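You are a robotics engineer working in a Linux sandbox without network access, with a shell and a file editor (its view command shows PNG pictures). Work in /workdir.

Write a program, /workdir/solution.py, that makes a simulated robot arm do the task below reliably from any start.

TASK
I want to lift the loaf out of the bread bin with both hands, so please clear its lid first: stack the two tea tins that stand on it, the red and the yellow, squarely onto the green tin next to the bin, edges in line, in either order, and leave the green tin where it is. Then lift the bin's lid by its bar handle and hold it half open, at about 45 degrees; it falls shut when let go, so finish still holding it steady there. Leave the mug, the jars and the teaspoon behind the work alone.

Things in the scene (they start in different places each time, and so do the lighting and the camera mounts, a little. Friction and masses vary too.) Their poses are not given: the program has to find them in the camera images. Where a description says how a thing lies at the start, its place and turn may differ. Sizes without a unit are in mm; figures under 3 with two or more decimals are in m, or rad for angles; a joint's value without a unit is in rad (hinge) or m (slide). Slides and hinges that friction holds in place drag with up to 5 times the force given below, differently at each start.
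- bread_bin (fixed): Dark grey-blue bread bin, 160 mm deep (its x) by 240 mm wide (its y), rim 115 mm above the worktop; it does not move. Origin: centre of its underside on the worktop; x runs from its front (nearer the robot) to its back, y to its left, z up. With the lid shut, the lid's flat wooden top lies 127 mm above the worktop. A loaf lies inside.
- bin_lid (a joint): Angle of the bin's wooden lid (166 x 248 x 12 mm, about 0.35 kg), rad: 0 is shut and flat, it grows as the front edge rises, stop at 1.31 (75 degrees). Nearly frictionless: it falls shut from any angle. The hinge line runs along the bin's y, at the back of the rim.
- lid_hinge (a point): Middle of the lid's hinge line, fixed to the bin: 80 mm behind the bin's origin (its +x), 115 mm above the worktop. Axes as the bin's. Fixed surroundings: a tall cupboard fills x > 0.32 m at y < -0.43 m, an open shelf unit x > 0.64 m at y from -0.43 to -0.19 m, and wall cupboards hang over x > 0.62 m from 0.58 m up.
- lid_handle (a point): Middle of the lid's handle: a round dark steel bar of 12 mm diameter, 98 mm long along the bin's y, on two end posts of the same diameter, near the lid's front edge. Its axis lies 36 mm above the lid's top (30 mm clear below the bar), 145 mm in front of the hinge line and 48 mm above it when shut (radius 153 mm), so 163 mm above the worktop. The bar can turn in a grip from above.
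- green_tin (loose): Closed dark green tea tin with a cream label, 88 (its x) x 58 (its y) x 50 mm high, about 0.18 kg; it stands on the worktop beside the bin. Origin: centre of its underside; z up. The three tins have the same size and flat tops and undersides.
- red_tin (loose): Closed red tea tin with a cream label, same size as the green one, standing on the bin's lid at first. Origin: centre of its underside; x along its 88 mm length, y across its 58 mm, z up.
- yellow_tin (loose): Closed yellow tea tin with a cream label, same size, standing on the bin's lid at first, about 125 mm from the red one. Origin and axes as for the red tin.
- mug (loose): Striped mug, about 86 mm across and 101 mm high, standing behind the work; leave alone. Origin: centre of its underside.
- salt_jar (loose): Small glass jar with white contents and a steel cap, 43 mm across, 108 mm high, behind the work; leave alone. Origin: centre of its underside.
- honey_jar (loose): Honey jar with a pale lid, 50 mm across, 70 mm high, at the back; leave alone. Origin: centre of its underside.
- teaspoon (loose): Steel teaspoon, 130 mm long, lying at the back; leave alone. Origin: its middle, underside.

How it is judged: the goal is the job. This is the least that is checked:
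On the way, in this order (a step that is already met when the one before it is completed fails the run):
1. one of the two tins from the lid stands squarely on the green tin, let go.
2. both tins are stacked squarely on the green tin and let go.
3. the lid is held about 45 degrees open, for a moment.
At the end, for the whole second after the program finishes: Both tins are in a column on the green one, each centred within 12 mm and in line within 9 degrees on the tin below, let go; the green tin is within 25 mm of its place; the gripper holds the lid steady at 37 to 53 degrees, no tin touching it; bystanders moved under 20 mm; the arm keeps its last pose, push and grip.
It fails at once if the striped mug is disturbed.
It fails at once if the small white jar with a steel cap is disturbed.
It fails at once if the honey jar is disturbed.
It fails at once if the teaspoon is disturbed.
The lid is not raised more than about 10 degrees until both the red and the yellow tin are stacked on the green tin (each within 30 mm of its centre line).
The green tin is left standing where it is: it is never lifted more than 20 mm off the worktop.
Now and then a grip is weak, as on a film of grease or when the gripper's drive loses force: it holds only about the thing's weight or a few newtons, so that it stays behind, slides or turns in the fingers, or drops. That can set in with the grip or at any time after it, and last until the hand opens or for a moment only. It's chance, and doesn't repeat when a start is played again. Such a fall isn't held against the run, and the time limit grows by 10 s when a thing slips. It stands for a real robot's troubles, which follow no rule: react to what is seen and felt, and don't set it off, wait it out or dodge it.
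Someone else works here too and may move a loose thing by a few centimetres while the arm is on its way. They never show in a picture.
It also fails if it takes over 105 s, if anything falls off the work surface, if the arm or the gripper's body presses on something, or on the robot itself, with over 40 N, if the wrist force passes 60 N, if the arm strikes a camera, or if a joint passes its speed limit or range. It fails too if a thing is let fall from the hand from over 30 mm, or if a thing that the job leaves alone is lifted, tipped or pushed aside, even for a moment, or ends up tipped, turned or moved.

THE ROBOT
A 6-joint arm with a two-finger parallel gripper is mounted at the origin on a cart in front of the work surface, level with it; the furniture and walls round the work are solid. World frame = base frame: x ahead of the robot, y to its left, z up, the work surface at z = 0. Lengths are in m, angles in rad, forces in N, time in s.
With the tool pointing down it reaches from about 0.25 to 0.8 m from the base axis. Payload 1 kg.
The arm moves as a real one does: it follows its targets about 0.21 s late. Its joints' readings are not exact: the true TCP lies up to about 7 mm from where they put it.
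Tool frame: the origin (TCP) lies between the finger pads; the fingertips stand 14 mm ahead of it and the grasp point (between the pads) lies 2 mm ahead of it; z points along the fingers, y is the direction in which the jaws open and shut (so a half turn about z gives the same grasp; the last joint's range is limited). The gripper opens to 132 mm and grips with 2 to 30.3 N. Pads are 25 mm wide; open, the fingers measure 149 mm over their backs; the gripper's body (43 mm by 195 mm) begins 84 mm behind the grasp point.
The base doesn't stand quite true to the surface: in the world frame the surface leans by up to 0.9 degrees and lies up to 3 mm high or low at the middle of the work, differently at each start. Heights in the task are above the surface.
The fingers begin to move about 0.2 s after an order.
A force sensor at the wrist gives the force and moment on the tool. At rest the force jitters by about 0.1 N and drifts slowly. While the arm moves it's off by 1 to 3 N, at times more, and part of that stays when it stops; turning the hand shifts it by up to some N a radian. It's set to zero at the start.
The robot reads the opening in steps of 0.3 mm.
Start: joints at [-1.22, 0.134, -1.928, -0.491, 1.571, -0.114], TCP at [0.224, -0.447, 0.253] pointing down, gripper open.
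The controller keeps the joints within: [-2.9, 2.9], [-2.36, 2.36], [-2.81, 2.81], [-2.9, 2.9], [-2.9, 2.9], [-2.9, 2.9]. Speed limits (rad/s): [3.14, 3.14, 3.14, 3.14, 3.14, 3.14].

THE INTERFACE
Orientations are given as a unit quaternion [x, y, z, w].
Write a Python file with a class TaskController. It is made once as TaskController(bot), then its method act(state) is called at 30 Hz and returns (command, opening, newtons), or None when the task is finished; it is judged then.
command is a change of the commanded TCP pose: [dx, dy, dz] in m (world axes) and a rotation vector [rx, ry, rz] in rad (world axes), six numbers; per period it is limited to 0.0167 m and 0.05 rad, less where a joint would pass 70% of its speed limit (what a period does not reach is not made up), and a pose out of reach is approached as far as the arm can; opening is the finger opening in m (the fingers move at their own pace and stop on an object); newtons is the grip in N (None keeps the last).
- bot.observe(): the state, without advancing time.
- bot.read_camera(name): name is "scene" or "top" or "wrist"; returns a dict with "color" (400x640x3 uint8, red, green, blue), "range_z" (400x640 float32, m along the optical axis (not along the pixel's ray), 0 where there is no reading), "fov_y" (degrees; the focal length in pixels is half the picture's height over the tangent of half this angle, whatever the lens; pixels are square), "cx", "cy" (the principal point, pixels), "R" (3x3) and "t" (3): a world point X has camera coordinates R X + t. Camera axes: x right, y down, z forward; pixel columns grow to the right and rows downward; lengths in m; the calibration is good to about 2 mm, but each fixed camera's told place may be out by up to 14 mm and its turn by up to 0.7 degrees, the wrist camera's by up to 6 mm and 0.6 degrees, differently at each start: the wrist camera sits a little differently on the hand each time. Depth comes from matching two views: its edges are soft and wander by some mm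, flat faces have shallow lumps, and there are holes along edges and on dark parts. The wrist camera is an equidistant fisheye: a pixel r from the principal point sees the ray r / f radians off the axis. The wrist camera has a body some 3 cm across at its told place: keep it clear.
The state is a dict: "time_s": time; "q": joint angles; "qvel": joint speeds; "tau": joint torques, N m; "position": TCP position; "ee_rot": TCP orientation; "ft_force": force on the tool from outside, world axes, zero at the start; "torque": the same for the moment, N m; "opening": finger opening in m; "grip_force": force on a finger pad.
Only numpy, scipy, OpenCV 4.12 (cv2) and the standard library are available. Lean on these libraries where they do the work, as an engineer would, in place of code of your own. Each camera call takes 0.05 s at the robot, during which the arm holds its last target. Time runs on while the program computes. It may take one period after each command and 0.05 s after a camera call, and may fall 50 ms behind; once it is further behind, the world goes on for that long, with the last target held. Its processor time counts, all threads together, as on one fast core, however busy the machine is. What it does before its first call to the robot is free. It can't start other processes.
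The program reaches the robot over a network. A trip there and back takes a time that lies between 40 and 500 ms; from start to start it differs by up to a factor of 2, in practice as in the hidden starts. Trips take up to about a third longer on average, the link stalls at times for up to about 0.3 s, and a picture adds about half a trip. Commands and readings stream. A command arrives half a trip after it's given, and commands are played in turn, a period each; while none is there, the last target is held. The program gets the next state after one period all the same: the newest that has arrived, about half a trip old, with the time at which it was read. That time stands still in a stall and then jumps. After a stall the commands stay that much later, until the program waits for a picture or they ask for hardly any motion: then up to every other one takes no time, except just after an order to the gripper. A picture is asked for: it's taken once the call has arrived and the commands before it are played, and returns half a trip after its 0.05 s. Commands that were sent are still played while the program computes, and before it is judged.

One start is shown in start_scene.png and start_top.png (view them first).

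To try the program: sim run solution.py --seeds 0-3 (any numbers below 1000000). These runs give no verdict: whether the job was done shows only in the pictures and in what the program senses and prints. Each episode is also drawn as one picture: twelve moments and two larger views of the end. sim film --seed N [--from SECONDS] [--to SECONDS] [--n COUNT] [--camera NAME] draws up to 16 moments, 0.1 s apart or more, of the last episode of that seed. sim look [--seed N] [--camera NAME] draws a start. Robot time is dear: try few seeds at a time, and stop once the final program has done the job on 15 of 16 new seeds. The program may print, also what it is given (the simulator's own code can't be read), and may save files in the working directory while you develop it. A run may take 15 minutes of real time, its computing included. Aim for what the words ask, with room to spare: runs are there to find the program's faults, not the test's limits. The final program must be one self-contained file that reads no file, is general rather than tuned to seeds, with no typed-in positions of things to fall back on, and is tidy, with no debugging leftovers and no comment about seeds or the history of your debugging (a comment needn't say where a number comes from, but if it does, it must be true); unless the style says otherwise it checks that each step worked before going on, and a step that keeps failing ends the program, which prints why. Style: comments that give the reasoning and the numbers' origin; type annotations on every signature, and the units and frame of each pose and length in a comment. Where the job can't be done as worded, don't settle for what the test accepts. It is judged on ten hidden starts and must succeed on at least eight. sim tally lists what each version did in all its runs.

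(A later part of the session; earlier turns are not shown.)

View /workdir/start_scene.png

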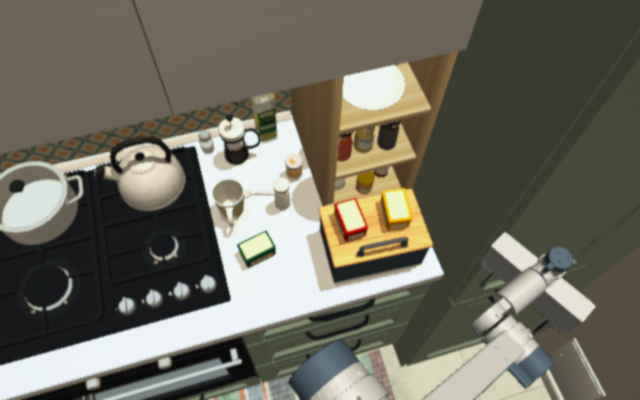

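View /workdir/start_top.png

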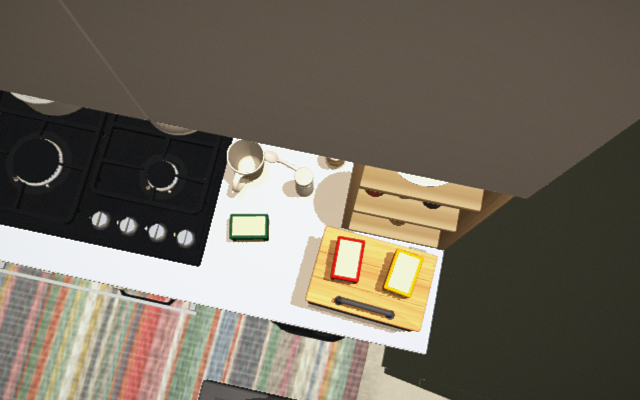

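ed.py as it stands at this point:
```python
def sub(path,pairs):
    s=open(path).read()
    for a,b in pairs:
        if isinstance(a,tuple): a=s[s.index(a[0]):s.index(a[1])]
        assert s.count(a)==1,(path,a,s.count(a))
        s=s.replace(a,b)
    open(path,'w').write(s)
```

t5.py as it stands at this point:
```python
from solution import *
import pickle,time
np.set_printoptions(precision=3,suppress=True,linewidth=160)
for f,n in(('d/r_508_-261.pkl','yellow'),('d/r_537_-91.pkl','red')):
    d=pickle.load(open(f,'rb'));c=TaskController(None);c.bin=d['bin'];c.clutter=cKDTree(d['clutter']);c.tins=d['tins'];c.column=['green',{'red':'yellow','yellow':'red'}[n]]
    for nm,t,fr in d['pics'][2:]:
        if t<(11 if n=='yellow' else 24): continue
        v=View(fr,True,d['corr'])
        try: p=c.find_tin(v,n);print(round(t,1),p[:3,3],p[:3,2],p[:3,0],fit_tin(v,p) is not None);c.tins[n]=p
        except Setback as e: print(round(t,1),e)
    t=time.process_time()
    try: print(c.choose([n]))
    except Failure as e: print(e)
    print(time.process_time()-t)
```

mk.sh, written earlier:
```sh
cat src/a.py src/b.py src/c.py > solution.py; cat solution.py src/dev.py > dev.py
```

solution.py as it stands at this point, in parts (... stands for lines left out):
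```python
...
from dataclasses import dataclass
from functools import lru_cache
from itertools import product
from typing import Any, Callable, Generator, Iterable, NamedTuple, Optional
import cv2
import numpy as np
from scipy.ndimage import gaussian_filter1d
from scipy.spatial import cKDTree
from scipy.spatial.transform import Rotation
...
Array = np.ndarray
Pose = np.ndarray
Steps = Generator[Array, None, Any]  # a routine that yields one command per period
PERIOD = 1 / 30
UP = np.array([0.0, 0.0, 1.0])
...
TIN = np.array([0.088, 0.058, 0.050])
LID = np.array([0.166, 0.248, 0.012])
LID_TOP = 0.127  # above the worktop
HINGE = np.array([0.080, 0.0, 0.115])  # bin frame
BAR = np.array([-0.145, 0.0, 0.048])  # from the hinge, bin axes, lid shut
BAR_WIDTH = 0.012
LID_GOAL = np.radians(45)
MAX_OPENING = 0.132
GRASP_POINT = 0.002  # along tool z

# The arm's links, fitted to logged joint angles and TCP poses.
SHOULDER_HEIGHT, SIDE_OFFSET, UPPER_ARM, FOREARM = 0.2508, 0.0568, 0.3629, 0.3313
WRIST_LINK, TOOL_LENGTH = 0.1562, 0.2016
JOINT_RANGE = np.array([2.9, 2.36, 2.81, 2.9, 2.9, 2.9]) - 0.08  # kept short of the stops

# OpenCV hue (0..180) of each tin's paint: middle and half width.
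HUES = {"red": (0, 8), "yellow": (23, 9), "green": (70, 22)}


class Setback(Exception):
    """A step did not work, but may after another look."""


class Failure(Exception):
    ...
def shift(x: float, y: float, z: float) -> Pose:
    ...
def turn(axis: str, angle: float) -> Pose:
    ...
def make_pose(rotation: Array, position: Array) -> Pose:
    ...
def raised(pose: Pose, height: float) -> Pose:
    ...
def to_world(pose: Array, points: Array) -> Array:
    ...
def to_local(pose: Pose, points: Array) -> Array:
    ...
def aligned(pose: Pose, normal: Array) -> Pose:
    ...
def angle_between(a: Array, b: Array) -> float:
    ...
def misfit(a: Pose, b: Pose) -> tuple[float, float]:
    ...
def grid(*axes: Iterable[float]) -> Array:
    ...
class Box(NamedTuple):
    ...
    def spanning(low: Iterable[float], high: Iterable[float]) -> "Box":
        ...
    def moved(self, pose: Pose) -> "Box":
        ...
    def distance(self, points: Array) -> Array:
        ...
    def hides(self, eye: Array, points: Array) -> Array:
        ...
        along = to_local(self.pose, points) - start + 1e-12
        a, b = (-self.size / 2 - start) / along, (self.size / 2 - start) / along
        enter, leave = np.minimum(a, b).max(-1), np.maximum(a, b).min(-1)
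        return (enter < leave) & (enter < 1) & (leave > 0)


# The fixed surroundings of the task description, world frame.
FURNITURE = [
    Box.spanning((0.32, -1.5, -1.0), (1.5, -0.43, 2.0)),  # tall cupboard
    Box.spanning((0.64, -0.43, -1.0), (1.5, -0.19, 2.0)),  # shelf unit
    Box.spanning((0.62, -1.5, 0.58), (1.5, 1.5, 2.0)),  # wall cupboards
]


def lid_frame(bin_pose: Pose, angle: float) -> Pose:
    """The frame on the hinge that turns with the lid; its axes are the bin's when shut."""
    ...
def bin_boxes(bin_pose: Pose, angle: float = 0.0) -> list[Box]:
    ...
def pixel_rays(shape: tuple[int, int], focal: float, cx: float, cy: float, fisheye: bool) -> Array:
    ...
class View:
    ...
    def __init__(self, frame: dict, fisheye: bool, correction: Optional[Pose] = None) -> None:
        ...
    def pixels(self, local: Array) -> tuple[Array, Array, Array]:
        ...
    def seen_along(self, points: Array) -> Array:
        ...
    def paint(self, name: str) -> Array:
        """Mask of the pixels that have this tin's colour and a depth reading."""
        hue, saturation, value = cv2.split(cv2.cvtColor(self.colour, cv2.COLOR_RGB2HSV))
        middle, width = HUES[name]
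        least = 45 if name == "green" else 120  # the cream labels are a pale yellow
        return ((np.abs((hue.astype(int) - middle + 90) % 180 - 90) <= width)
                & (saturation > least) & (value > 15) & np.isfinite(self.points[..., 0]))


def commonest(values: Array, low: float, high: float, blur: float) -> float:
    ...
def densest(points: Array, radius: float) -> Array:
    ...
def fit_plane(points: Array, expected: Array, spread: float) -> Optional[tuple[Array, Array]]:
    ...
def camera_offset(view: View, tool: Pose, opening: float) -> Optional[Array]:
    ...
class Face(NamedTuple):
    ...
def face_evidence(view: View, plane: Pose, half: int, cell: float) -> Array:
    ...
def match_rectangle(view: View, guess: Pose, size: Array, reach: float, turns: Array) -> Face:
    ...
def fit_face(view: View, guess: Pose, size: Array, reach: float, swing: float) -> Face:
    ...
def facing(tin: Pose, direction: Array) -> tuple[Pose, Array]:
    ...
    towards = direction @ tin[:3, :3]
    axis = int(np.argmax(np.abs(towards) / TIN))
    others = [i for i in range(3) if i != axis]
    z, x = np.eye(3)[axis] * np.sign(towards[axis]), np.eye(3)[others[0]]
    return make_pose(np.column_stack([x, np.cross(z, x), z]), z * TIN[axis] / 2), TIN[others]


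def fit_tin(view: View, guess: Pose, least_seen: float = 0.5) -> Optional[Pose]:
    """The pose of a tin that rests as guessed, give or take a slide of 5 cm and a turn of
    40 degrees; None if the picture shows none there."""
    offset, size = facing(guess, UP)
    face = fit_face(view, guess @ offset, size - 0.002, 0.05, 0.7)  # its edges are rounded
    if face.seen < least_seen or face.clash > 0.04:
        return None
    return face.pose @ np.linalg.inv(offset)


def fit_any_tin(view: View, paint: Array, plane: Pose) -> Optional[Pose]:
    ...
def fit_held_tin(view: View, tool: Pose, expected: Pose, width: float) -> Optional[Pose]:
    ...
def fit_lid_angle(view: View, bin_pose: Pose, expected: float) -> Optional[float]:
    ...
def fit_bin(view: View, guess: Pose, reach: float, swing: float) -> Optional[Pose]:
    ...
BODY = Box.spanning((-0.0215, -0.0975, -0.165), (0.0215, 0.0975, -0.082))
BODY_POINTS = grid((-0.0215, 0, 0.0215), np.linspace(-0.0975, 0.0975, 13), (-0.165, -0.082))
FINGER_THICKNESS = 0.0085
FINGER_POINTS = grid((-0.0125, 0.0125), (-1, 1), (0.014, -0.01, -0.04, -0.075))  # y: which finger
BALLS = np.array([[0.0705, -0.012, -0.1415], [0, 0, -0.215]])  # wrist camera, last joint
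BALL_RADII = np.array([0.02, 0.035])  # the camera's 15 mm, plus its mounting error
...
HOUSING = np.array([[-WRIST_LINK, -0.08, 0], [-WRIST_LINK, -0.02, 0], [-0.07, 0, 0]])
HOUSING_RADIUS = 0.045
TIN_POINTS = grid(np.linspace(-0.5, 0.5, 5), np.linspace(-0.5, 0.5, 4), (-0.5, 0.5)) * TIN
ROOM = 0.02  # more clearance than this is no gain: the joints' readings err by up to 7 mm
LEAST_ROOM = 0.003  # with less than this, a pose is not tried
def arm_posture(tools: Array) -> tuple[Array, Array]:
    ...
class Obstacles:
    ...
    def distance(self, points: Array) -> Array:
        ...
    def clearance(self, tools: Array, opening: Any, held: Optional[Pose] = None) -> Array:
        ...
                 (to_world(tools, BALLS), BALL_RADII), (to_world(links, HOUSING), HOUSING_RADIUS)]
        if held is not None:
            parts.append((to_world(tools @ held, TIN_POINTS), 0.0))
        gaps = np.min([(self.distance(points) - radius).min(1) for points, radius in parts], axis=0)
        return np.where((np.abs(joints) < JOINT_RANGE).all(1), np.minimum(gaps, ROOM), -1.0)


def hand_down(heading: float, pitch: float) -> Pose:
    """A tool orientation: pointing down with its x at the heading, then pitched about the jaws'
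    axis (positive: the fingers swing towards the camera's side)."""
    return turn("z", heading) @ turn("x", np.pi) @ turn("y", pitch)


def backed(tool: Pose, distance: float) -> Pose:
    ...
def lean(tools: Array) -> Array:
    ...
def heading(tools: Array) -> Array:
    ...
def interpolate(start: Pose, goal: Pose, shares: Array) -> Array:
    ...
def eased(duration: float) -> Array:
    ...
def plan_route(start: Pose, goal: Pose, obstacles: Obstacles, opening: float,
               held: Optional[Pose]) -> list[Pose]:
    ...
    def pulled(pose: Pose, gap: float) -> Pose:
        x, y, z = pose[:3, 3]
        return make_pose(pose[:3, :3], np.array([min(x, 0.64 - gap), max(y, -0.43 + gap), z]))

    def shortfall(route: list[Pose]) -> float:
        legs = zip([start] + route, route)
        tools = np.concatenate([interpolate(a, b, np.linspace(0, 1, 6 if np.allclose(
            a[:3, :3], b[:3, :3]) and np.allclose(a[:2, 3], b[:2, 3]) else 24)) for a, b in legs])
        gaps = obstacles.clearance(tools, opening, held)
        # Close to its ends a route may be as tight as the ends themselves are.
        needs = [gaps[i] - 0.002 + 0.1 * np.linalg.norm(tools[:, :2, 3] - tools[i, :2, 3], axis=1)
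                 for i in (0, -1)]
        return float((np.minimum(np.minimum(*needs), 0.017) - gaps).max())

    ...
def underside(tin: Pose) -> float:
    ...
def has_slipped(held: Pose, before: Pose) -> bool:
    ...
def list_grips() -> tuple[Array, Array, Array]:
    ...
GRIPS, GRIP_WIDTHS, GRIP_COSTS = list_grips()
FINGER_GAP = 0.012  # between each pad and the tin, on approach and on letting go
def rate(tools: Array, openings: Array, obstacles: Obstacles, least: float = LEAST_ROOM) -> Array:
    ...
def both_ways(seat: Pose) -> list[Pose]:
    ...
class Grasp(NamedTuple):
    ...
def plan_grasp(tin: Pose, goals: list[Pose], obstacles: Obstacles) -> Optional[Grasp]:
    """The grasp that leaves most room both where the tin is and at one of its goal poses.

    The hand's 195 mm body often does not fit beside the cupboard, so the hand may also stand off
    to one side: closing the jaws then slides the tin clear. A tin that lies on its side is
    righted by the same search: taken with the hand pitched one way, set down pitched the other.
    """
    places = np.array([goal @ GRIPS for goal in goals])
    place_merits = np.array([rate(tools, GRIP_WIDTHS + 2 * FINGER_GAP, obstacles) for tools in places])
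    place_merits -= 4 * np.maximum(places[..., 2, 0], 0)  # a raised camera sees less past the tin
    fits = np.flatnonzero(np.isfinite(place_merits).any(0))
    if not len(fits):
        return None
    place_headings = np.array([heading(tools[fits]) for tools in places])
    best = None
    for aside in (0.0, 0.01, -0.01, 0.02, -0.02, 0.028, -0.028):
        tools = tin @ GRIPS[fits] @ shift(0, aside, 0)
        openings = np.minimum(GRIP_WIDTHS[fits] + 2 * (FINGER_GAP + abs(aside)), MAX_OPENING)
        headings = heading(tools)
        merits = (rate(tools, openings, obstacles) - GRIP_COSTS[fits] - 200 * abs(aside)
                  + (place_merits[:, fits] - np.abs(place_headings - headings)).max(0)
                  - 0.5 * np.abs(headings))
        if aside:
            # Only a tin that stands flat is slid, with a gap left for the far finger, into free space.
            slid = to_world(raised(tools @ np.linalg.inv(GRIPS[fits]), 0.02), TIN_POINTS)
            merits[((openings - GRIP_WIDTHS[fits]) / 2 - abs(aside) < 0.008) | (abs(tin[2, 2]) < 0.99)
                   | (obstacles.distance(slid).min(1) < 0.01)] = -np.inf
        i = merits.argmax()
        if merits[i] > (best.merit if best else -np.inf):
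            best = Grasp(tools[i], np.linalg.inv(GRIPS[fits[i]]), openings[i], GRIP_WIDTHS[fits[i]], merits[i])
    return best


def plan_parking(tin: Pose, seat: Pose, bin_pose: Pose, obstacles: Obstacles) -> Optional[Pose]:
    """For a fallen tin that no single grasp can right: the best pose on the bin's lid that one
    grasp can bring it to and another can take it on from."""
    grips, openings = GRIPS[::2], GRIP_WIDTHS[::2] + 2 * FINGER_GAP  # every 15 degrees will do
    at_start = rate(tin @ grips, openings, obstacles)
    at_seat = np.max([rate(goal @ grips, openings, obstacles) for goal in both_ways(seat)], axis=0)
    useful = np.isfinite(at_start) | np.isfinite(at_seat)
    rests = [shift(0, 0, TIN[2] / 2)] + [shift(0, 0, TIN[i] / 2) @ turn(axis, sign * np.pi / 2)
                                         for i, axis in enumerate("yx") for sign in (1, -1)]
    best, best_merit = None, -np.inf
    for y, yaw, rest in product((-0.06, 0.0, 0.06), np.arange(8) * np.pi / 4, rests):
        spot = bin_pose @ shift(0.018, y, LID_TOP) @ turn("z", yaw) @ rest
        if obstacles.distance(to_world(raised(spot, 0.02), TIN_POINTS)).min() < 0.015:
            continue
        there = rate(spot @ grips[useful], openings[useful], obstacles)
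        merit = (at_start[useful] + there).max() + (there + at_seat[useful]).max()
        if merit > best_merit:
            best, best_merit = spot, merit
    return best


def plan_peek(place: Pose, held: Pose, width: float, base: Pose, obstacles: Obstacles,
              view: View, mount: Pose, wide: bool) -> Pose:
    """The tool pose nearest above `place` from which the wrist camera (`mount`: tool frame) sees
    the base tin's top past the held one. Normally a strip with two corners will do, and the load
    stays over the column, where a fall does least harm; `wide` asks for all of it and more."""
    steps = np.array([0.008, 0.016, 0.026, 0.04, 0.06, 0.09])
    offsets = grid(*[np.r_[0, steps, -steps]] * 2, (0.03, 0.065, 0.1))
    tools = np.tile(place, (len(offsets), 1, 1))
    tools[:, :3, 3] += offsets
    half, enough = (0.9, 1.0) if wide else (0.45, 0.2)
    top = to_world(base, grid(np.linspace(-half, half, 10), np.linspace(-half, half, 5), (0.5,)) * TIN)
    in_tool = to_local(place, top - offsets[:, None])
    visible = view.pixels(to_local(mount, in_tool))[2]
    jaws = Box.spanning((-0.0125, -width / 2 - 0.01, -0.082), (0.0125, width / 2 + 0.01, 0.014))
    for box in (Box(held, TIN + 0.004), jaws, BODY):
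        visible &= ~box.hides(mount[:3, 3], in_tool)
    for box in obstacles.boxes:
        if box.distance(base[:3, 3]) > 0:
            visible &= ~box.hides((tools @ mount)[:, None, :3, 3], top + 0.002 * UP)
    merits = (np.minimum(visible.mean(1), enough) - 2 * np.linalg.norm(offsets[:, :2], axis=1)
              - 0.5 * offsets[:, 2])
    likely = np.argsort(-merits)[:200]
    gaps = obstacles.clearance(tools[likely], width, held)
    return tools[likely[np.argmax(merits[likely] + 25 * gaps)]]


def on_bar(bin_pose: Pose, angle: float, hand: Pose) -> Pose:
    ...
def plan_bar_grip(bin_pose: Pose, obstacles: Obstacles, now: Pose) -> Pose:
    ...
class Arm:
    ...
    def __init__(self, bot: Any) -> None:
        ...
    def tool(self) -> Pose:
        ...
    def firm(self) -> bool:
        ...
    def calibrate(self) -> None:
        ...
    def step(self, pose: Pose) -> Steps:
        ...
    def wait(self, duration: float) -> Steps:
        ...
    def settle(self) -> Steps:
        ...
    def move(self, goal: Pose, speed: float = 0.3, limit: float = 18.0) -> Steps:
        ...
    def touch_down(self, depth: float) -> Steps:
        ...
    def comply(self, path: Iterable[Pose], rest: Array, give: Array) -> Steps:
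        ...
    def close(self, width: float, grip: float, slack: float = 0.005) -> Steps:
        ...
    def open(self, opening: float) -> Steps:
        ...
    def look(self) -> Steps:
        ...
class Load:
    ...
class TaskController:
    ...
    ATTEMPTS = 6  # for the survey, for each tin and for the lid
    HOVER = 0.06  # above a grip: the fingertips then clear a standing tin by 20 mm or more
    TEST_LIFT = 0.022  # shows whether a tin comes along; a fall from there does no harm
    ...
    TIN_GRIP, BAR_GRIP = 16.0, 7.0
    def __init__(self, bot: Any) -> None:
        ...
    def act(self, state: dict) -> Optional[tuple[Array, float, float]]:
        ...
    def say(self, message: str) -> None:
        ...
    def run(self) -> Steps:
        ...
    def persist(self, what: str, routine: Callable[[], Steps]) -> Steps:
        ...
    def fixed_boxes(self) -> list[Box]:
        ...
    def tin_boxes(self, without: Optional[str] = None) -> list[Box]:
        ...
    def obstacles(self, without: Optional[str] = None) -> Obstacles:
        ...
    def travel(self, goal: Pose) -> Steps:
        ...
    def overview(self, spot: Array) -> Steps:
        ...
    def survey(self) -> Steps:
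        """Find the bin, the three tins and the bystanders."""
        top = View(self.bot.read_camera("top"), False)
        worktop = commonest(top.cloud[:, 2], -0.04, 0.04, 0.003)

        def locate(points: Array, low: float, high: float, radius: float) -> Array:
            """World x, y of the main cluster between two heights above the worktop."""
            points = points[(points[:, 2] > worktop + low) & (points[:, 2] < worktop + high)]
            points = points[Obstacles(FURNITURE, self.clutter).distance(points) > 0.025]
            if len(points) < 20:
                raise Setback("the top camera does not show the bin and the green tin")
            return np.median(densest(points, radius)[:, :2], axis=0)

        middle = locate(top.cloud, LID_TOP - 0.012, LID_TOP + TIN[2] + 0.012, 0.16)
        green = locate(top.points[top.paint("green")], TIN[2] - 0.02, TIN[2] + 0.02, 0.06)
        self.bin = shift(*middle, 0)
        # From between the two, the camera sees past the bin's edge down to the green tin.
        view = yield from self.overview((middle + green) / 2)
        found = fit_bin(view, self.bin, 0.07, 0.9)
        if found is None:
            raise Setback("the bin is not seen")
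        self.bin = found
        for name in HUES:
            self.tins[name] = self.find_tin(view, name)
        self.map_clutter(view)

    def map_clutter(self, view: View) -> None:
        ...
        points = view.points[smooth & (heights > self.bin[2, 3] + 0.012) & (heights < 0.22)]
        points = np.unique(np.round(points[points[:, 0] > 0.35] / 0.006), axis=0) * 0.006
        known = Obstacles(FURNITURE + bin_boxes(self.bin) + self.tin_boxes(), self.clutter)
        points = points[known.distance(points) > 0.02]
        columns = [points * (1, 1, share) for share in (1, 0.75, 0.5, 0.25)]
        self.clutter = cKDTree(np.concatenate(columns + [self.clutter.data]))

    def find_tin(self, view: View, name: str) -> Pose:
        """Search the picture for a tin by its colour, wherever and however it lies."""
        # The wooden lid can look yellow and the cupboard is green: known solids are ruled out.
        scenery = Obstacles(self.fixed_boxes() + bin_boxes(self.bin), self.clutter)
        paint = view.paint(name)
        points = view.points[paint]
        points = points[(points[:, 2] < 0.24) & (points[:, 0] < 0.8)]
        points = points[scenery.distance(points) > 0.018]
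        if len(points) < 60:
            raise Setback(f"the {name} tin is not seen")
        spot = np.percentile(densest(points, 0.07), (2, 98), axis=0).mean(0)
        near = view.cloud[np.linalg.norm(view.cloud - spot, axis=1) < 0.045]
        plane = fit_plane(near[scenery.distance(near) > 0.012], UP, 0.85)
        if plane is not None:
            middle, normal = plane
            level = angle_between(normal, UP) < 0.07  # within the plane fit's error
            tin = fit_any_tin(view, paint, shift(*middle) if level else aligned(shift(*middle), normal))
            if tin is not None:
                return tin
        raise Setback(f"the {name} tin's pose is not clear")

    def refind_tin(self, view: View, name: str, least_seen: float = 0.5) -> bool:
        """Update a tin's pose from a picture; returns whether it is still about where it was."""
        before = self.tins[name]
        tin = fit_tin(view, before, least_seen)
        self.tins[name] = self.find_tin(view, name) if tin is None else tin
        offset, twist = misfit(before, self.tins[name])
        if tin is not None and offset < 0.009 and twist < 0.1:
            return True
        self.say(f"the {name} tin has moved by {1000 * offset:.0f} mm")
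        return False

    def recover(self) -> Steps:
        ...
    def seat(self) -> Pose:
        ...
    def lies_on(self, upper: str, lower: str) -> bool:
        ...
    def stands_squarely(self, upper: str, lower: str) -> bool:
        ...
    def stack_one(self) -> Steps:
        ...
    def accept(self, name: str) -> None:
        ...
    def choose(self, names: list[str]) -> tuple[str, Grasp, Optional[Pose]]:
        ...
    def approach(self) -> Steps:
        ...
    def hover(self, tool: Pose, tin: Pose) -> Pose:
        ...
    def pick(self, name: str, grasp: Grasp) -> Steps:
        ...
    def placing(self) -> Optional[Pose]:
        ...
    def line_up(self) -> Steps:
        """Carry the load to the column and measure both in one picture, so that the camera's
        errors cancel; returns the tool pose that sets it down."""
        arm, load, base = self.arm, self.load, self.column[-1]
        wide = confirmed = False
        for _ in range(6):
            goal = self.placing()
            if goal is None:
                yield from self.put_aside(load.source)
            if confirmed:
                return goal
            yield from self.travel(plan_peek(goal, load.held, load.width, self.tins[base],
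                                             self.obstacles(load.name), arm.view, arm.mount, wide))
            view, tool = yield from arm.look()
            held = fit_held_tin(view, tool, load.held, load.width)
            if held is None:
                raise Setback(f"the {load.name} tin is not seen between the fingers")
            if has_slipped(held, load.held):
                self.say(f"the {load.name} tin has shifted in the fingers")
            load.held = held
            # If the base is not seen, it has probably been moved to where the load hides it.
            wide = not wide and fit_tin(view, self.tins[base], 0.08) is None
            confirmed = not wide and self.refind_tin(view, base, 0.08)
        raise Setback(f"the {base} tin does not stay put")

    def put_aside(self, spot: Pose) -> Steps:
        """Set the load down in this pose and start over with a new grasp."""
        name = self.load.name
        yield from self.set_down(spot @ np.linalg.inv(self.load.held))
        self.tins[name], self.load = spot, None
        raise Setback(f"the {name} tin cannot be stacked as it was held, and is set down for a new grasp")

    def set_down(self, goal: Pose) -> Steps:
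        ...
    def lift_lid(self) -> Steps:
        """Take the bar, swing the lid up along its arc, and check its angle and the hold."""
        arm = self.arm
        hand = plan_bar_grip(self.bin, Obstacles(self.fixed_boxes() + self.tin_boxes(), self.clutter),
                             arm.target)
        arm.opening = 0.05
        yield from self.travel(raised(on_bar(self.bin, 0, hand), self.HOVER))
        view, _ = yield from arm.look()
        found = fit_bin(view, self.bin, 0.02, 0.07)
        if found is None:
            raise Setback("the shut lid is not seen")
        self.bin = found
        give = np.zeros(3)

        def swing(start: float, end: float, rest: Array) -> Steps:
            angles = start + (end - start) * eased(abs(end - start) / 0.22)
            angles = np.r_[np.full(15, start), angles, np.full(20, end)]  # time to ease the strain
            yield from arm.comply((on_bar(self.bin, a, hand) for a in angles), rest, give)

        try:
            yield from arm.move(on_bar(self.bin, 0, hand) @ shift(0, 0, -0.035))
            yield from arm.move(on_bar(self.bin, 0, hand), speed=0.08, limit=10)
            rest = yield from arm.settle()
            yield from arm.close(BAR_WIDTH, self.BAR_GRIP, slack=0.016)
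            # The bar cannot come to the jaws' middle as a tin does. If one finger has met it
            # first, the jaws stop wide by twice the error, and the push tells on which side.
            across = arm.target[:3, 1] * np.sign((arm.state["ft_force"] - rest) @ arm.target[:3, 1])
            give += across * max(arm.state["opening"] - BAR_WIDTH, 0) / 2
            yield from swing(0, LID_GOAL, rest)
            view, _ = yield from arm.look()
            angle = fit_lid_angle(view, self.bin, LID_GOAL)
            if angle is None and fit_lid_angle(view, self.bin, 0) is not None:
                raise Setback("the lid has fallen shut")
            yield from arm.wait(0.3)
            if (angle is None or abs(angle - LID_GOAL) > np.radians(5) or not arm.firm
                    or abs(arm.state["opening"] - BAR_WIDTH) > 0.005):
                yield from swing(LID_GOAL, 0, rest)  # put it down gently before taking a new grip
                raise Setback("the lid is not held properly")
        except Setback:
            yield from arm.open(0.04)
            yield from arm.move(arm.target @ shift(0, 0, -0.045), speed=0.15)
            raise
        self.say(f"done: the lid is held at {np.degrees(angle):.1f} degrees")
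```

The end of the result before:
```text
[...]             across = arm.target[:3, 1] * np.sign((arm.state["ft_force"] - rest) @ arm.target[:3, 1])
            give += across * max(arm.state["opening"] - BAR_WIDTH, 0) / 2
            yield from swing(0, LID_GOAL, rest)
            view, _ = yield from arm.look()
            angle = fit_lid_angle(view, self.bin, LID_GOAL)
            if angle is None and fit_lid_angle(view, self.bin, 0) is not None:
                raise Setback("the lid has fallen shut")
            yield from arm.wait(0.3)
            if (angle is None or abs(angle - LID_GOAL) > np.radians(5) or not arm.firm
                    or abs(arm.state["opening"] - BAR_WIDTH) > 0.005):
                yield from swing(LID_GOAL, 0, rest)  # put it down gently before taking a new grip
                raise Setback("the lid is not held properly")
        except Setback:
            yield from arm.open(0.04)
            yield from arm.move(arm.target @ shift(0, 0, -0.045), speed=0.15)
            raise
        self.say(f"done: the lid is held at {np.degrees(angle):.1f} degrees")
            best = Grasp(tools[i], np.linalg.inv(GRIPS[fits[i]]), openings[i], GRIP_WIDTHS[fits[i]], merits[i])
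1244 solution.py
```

```bash
cd /workdir; python3 - <<'E'
from ed import sub
sub('src/b.py',[
("merits[likely] + 25 * gaps)","merits[likely] + 40 * np.minimum(gaps, 0.01))"),
('''            best = Grasp(tools[i], np.linalg.inv(GRIPS[fits[i]]), openings[i], GRIP_WIDTHS[fits[i]], merits[i])
''','''            held = np.linalg.inv(GRIPS[fits[i]])
            best = Grasp(tools[i], held, openings[i], GRIP_WIDTHS[fits[i]], merits[i])
'''),
('''def hand_down(heading: float, pitch''','''def hand_down(yaw: float, pitch'''),
("with its x at the heading, then","with its x at this yaw, then"),
('turn("z", heading) @','turn("z", yaw) @'),
(('        legs = zip([start]','        gaps = obstacles.clearance(tools, opening, held)'),'''        shares = np.linspace(0, 1, 24)
        tools = np.concatenate([interpolate(a, b, shares) for a, b in zip([start] + route, route)])
'''),
("min(x, 0.64 - gap), max(y, -0.43 + gap)","min(x, SHELF_X - gap), max(y, CUPBOARD_Y + gap)"),
('''        merits = (rate(tools, openings, obstacles) - GRIP_COSTS''','''        # Among grasps with equal room: a deep, centred grip, and little turning of the hand.
        merits = (rate(tools, openings, obstacles) - GRIP_COSTS'''),
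('''    merits = (np.minimum(visible.mean(1), enough)''','''    # In order of weight: a centimetre of room, enough of a view, little offset, little height.
    merits = (np.minimum(visible.mean(1), enough)'''),
('''        spot = bin_pose @ shift(0.018''','''        # 18 mm behind the lid's middle is halfway between its handle and its back edge, or near it.
        spot = bin_pose @ shift(0.018'''.replace("18 mm behind the lid's middle is halfway between its handle and its back edge, or near it.","A little behind the lid's middle, a tin clears both the handle and the back edge.")),
])
sub('src/a.py',[
('''FURNITURE = [
    Box.spanning((0.32, -1.5, -1.0), (1.5, -0.43, 2.0)),  # tall cupboard
    Box.spanning((0.64, -0.43, -1.0), (1.5, -0.19, 2.0)),  # shelf unit''','''CUPBOARD_Y, SHELF_X = -0.43, 0.64
FURNITURE = [
    Box.spanning((0.32, -1.5, -1.0), (1.5, CUPBOARD_Y, 2.0)),  # tall cupboard
    Box.spanning((SHELF_X, CUPBOARD_Y, -1.0), (1.5, -0.19, 2.0)),  # shelf unit'''),
('''def fit_tin(view: View, guess: Pose, least_seen: float = 0.5) -> Optional[Pose]:
    """The pose of a tin that rests as guessed, give or take a slide of 5 cm and a turn of
    40 degrees; None if the picture shows none there."""''','''def fit_tin(view: View, guess: Pose, least_seen: float = 0.5, swing: float = 0.7) -> Optional[Pose]:
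    """The pose of a tin that rests as guessed, give or take a slide of 5 cm and a turn of
    `swing`; None if the picture shows less than `least_seen` of its upper face there."""'''),
("size - 0.002, 0.05, 0.7)","size - 0.002, 0.05, swing)"),
])
sub('src/d.py',[
("self.tins[name] = self.find_tin(view, name)\n        self.map","self.tins[name] = self.find_tin(view, name, standing=True)\n        self.map"),
('''    def find_tin(self, view: View, name: str) -> Pose:
        """Search the picture for a tin by its colour, wherever and however it lies."""''','''    def find_tin(self, view: View, name: str, standing: bool = False) -> Pose:
        """Search the picture for a tin by its colour; unless it is known to be standing, it may
        lie on any face, or aslant."""'''),
(('        plane = fit_plane(near[scenery','    def refind_tin'),'''        plane = fit_plane(near[scenery.distance(near) > 0.012], UP, 0.3 if standing else 0.85)
        tin = None
        if plane is not None:
            middle, normal = plane
            if standing:
                tin = fit_tin(view, raised(shift(*middle), -TIN[2] / 2), swing=np.pi / 2)
            else:
                level = angle_between(normal, UP) < 0.07  # within the plane fit's error
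                tin = fit_any_tin(view, paint, aligned(shift(*middle), UP if level else normal))
        if tin is None:
            raise Setback(f"the {name} tin's pose is not clear")
        return tin

'''),
("self.find_tin(view, name) if tin is None else tin",'self.find_tin(view, name, standing=name == "green") if tin is None else tin'),
('''            if goal is None:
                yield from self.put_aside(load.source)''','''            if goal is None:  # the column has moved, or the tin in the fingers
                yield from self.put_aside(load.source)'''),
('''"""Set the load down in this pose and start over with a new grasp."""''','''"""Set the load down in this pose, then raise a Setback to start over with a new grasp."""'''),
('''        def swing(start: float, end: float, rest: Array) -> Steps:
''','''        def swing(start: float, end: float, rest: Array) -> Steps:
            """Turn the lid between two angles at 0.22 rad/s, slowly enough to give way in time."""
'''),
("        give = np.zeros(3)\n","        give = np.zeros(3)  # world frame: the hand's offset from the planned arc\n"),
])
E
sh mk.sh; cat > t8.py <<'E'
from solution import *
import pickle,glob,sys
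np.set_printoptions(precision=0,suppress=True,linewidth=200)
for f in sorted(glob.glob('d/r_*')):
    d=pickle.load(open(f,'rb'));v=View(d['pics'][2][2],True,d['corr']);top=View(d['pics'][1][2],False);z0=commonest(top.cloud[:,2],-.04,.04,.003)
    c=TaskController(None);c.bin=d['bin'];out=[];hsv=cv2.cvtColor(v.colour,cv2.COLOR_RGB2HSV)
    for n in HUES:
        p=c.find_tin(v,n,True);L=to_local(p,v.points);on=abs(L[...,2]-.025)<.005
        lab=on&(abs(L[...,0])<.03)&(abs(L[...,1])<.017);rim=on&(abs(L[...,0])<.043)&(abs(L[...,1])>.025)&(abs(L[...,1])<.028)
        out.append('%s lab %s %.2f rim %s n%d'%(n[0],np.median(hsv[lab],axis=0),v.paint(n)[lab].mean(),np.median(hsv[rim],axis=0),(v.paint(n)&(Box(p,TIN).distance(v.points)<.005)).sum()))
    g=top.points[top.paint('green')];g=g[(abs(g[:,2]-z0-.05)<.02)];g=g[Obstacles(FURNITURE,c.clutter).distance(g)>.025];k=np.linalg.norm(g[:,:2]-p[:2,3],axis=1)<.08
    print(*out,'top',k.sum(),(~k).sum())
E
python3 t8.py; python3 t3.py; python3 -m pyflakes solution.py 2>&1 | head
```

```text
r lab [ 47.  19. 198.] 0.00 rim [  1. 222. 175.] n1815 y lab [ 42.  26. 198.] 0.00 rim [ 21. 250. 178.] n2102 g lab [ 63.  12. 199.] 0.00 rim [ 73. 144. 110.] n835 top 222 12
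r lab [ 35.  37. 176.] 0.00 rim [  2. 232. 140.] n1878 y lab [ 37.  23. 177.] 0.00 rim [ 23. 254. 173.] n2625 g lab [ 36.  26. 177.] 0.00 rim [ 74. 179.  72.] n858 top 311 7
r lab [ 23.  59. 185.] 0.00 rim [  2. 224. 103.] n1864 y lab [ 23.  54. 193.] 0.00 rim [ 22. 238. 188.] n2059 g lab [ 23.  51. 198.] 0.00 rim [ 74. 136.  87.] n832 top 212 5
r lab [ 35.  37. 176.] 0.00 rim [  2. 232. 140.] n1878 y lab [ 37.  23. 177.] 0.00 rim [ 23. 254. 173.] n2625 g lab [ 36.  26. 177.] 0.00 rim [ 74. 180.  72.] n858 top 311 7
r lab [ 23.  53. 192.] 0.00 rim [  3. 189. 136.] n1853 y lab [ 23.  55. 187.] 0.00 rim [ 21. 199. 183.] n2093 g lab [ 25.  44. 195.] 0.00 rim [70. 86. 90.] n742 top 226 13
r lab [ 21.  67. 178.] 0.00 rim [ 10. 152. 110.] n868 y lab [ 22.  65. 183.] 0.00 rim [ 20. 198. 169.] n2072 g lab [ 22.  61. 183.] 0.00 rim [61. 62. 83.] n675 top 245 2
r lab [ 22.  56. 195.] 0.00 rim [  1. 214. 141.] n1737 y lab [ 25.  47. 195.] 0.00 rim [ 21. 233. 163.] n2554 g lab [ 21.  59. 191.] 0.00 rim [ 75. 179.  68.] n853 top 207 4
r lab [ 22.  71. 184.] 0.00 rim [  8. 170. 138.] n906 y lab [ 25.  63. 187.] 0.00 rim [ 20. 201. 171.] n2797 g lab [ 23.  65. 187.] 0.00 rim [59. 66. 79.] n693 top 206 4
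r lab [ 38.  36. 184.] 0.00 rim [  2. 228. 165.] n1822 y lab [ 42.  26. 185.] 0.00 rim [ 26. 252. 177.] n2575 g lab [ 45.  21. 185.] 0.00 rim [ 72. 159.  87.] n916 top 311 3
r lab [ 32.  58. 184.] 0.00 rim [  1. 232. 129.] n2003 y lab [ 38.  48. 191.] 0.00 rim [ 25. 234. 182.] n2858 g lab [ 35.  56. 188.] 0.00 rim [ 72. 163.  75.] n873 top 116 12
r lab [ 38.  36. 184.] 0.00 rim [  2. 228. 164.] n1821 y lab [ 42.  26. 185.] 0.00 rim [ 26. 252. 177.] n2575 g lab [ 45.  21. 185.] 0.00 rim [ 72. 159.  87.] n916 top 311 3
r lab [ 22.  74. 172.] 0.00 rim [  1. 233. 108.] n1908 y lab [ 22.  71. 177.] 0.00 rim [ 21. 252. 175.] n2866 g lab [ 23.  65. 178.] 0.00 rim [ 73. 175.  64.] n868 top 182 4
r lab [ 70.   9. 175.] 0.00 rim [  1. 185. 164.] n1702 y lab [ 46.  17. 175.] 0.00 rim [ 22. 237. 160.] n2261 g lab [ 56.  10. 175.] 0.00 rim [ 73. 102.  86.] n747 top 270 10
r lab [ 41.  18. 170.] 0.00 rim [  3. 172. 146.] n1485 y lab [ 38.  29. 169.] 0.00 rim [ 22. 176. 152.] n2132 g lab [ 41.  24. 173.] 0.00 rim [74. 92. 78.] n689 top 261 15
r lab [ 23.  60. 173.] 0.00 rim [  1. 230. 129.] n1817 y lab [ 22.  63. 173.] 0.00 rim [ 21. 253. 156.] n2310 g lab [ 36.  40. 179.] 0.00 rim [ 74. 137.  80.] n831 top 249 15
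r lab [ 72.   8. 167.] 0.00 rim [  1. 219. 149.] n1941 y lab [ 43.  18. 166.] 0.00 rim [ 21. 255. 136.] n2258 g lab [ 84.   8. 167.] 0.00 rim [ 74. 158.  85.] n870 top 200 1
r lab [ 72.   8. 167.] 0.00 rim [  1. 219. 149.] n1942 y lab [ 43.  18. 166.] 0.00 rim [ 21. 255. 136.] n2258 g lab [ 84.   8. 167.] 0.00 rim [ 74. 158.  85.] n870 top 200 1
r lab [ 36.  35. 192.] 0.00 rim [  2. 222. 150.] n1810 y lab [ 39.  24. 193.] 0.00 rim [ 22. 252. 179.] n2203 g lab [ 38.  26. 193.] 0.00 rim [ 75. 163.  88.] n833 top 268 13
r lab [ 23.  56. 169.] 0.00 rim [  1. 225. 110.] n2001 y lab [ 23.  52. 175.] 0.00 rim [ 22. 230. 170.] n2166 g lab [ 23.  56. 169.] 0.00 rim [ 75. 174.  64.] n852 top 151 12
r lab [ 48.  13. 178.] 0.00 rim [  4. 167. 120.] n1625 y lab [103.  13. 182.] 0.00 rim [ 24. 195. 172.] n2023 g lab [ 60.   9. 177.] 0.00 rim [ 74. 105.  96.] n668 top 235 2
r lab [ 23.  56. 169.] 0.00 rim [  1. 225. 110.] n2001 y lab [ 23.  52. 175.] 0.00 rim [ 22. 230. 170.] n2166 g lab [ 23.  56. 169.] 0.00 rim [ 75. 174.  64.] n852 top 151 12
r lab [ 22.  71. 176.] 0.00 rim [  1. 234. 118.] n1929 y lab [ 22.  68. 181.] 0.00 rim [ 21. 252. 176.] n2615 g lab [ 22.  63. 186.] 0.00 rim [ 73. 166.  65.] n877 top 195 6
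r lab [ 36.  28. 177.] 0.00 rim [  7. 123. 108.] n1171 y lab [ 83.   6. 179.] 0.00 rim [ 28. 164. 176.] n1828 g lab [ 47.  13. 179.] 0.00 rim [ 71.  75. 103.] n744 top 202 7
r lab [ 36.  28. 177.] 0.00 rim [  7. 123. 108.] n1171 y lab [ 83.   6. 179.] 0.00 rim [ 28. 163. 176.] n1828 g lab [ 47.  13. 179.] 0.00 rim [ 71.  75. 103.] n744 top 202 7
26 FAIL nograsp0 [ 0.51  -0.056] [ 0.558 -0.345] [-0.074 -0.997]
30 [ 0.526 -0.051] [ 0.563 -0.245] [ 7. 20. 20. 20. 20. 11. 11. 20. 20. 20. 11. 20.]
41 FAIL nograsp0 [ 0.52  -0.074] [ 0.55  -0.344] [0.998 0.057]
66 [ 0.51  -0.225] [ 0.545 -0.023] [ 7. 20. 20. 11. 12. 20. 20. 20. 20. 20. 20. 20.]
86 [ 0.505 -0.255] [ 0.585 -0.055] [ 7. 20. 20. 10. 10. 20. 20. 20. 20. 20. 20. 20.]
0.007499619175897587 [[ 0.     0.016  0.03   0.058]
 [ 7.5    0.016  0.03   0.058]
 [ 7.5    0.018  0.03   0.088]
 [52.5    0.06   0.065  0.088]]
```

```bash
cd /workdir; python3 - <<'E'
from ed import sub
sub('src/a.py',[
('''# OpenCV hue (0..180) of each tin's paint: middle and half width.
HUES = {"red": (0, 8), "yellow": (23, 9), "green": (70, 22)}''','''# Each tin's paint in OpenCV's HSV: hue (0..180), its half width, and least saturation. Glare
# pales the paint, so the bounds are wide; yellow's must stay above the cream labels' (up to 75).
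PAINTS = {"red": (0, 11, 80), "yellow": (23, 9, 105), "green": (70, 24, 40)}'''),
('''        middle, width = HUES[name]
        least = 45 if name == "green" else 120  # the cream labels are a pale yellow
''','''        middle, width, least = PAINTS[name]
''')])
sub('src/d.py',[("in HUES","in PAINTS")])
E
sh mk.sh; sed -i 's/HUES/PAINTS/' t8.py t5.py; python3 t8.py | awk '{print $(NF-3),$(NF-1),$NF}' | xargs; python3 t5.py | grep -E '^[0-9]'; sim run solution.py --seeds 100-107
```

```text
n847 232 20 n869 323 18 n846 222 6 n869 323 18 n791 241 23 n721 259 2 n868 228 9 n716 214 11 n937 328 12 n884 119 32 n937 328 12 n884 196 8 n770 276 18 n721 272 28 n855 253 37 n886 206 4 n886 206 4 n851 278 19 n864 153 25 n684 244 11 n864 153 25 n895 202 11 n779 212 15 n779 212 15
13.4 [ 0.458 -0.03   0.028] [-0. -0. -1.] [ 0.595 -0.804  0.   ] True
15.4 [ 0.458 -0.034  0.027] [-0. -0. -1.] [ 0.623 -0.782  0.   ] True
18.9 [ 0.459 -0.034  0.027] [-0. -0. -1.] [ 0.606 -0.795  0.   ] True
23.3 [ 0.462 -0.026  0.03 ] [-0. -0. -1.] [ 0.597 -0.802  0.   ] True
27.9 [ 0.462 -0.027  0.03 ] [-0. -0. -1.] [ 0.595 -0.804  0.   ] True
0.2945746119999999
25.6 [ 0.59  -0.247  0.049] [-0.099  0.995  0.   ] [0. 0. 1.] True
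27.0 [ 0.589 -0.25   0.048] [-0.104  0.995  0.   ] [0. 0. 1.] True
28.7 [ 0.591 -0.251  0.047] [-0.107  0.994  0.   ] [0. 0. 1.] True
0.13887651300000003
seed 100: ran (42.49 s, 0.72 s of it while the program computed)
  peaks (forces smoothed over 0.04 s; joint_speed as a share of its limit): {'wrist_N': 11.22, 'joint_speed': 0.55}
  printed:
     15.4 s  the yellow tin stands 2.3 mm and 0.6 degrees off
     30.4 s  the red tin stands 2.0 mm and 0.0 degrees off
     41.0 s  done: the lid is held at 44.9 degrees
seed 101: ran (42.14 s, 0.76 s of it while the program computed)
  peaks (forces smoothed over 0.04 s; joint_speed as a share of its limit): {'wrist_N': 19.22, 'joint_speed': 0.31}
  printed:
     15.1 s  the yellow tin stands 1.4 mm and 0.1 degrees off
     30.1 s  the red tin stands 2.1 mm and 0.3 degrees off
     40.7 s  done: the lid is held at 44.6 degrees
seed 102: ran (45.5 s, 0.68 s of it while the program computed)
  peaks (forces smoothed over 0.04 s; joint_speed as a share of its limit): {'wrist_N': 12.77, 'joint_speed': 0.55}
  printed:
     16.2 s  the red tin stands 1.4 mm and 0.2 degrees off
     33.5 s  the yellow tin stands 2.0 mm and 0.2 degrees off
     44.1 s  done: the lid is held at 45.5 degrees
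seed 103: ran (43.48 s, 0.72 s of it while the program computed)
  peaks (forces smoothed over 0.04 s; joint_speed as a share of its limit): {'wrist_N': 12.66, 'joint_speed': 0.56}
  printed:
     18.8 s  the red tin stands 1.8 mm and 0.1 degrees off
     31.9 s  the yellow tin stands 3.1 mm and 0.6 degrees off
     42.0 s  done: the lid is held at 44.9 degrees
seed 104: ran (41.61 s, 0.68 s of it while the program computed)
  peaks (forces smoothed over 0.04 s; joint_speed as a share of its limit): {'wrist_N': 25.83, 'joint_speed': 0.53}
  printed:
     15.7 s  the yellow tin stands 3.2 mm and 0.4 degrees off
     29.1 s  the red tin stands 2.4 mm and 0.6 degrees off
     40.1 s  done: the lid is held at 45.8 degrees
seed 105: ran (39.37 s, 0.67 s of it while the program computed)
  peaks (forces smoothed over 0.04 s; joint_speed as a share of its limit): {'wrist_N': 17.24, 'joint_speed': 0.55}
  printed:
     16.1 s  the yellow tin stands 2.1 mm and 1.1 degrees off
     27.7 s  the red tin stands 1.5 mm and 0.1 degrees off
     37.9 s  done: the lid is held at 45.4 degrees
seed 106: ran (42.23 s, 0.67 s of it while the program computed)
  peaks (forces smoothed over 0.04 s; joint_speed as a share of its limit): {'wrist_N': 16.52, 'joint_speed': 0.45}
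  printed:
     16.2 s  the yellow tin stands 2.4 mm and 0.6 degrees off
     29.9 s  the red tin stands 1.4 mm and 0.4 degrees off
     40.7 s  done: the lid is held at 44.7 degrees
seed 107: ran (40.65 s, 0.72 s of it while the program computed)
  peaks (forces smoothed over 0.04 s; joint_speed as a share of its limit): {'wrist_N': 14.52, 'joint_speed': 0.55}
  printed:
     15.3 s  the red tin stands 2.9 mm and 0.3 degrees off
     28.6 s  the yellow tin stands 1.9 mm and 0.7 degrees off
     39.2 s  done: the lid is held at 45.2 degrees
seed 100 drawn, picture: /workdir/pics/film_39_100.png
seed 101 drawn, picture: /workdir/pics/film_39_101.png
seed 102 drawn, picture: /workdir/pics/film_39_102.png
seed 103 drawn, picture: /workdir/pics/film_39_103.png
seed 104 drawn, picture: /workdir/pics/film_39_104.png
seed 105 drawn, picture: /workdir/pics/film_39_105.png
seed 106 drawn, picture: /workdir/pics/film_39_106.png
seed 107 drawn, picture: /workdir/pics/film_39_107.png
8 run
```

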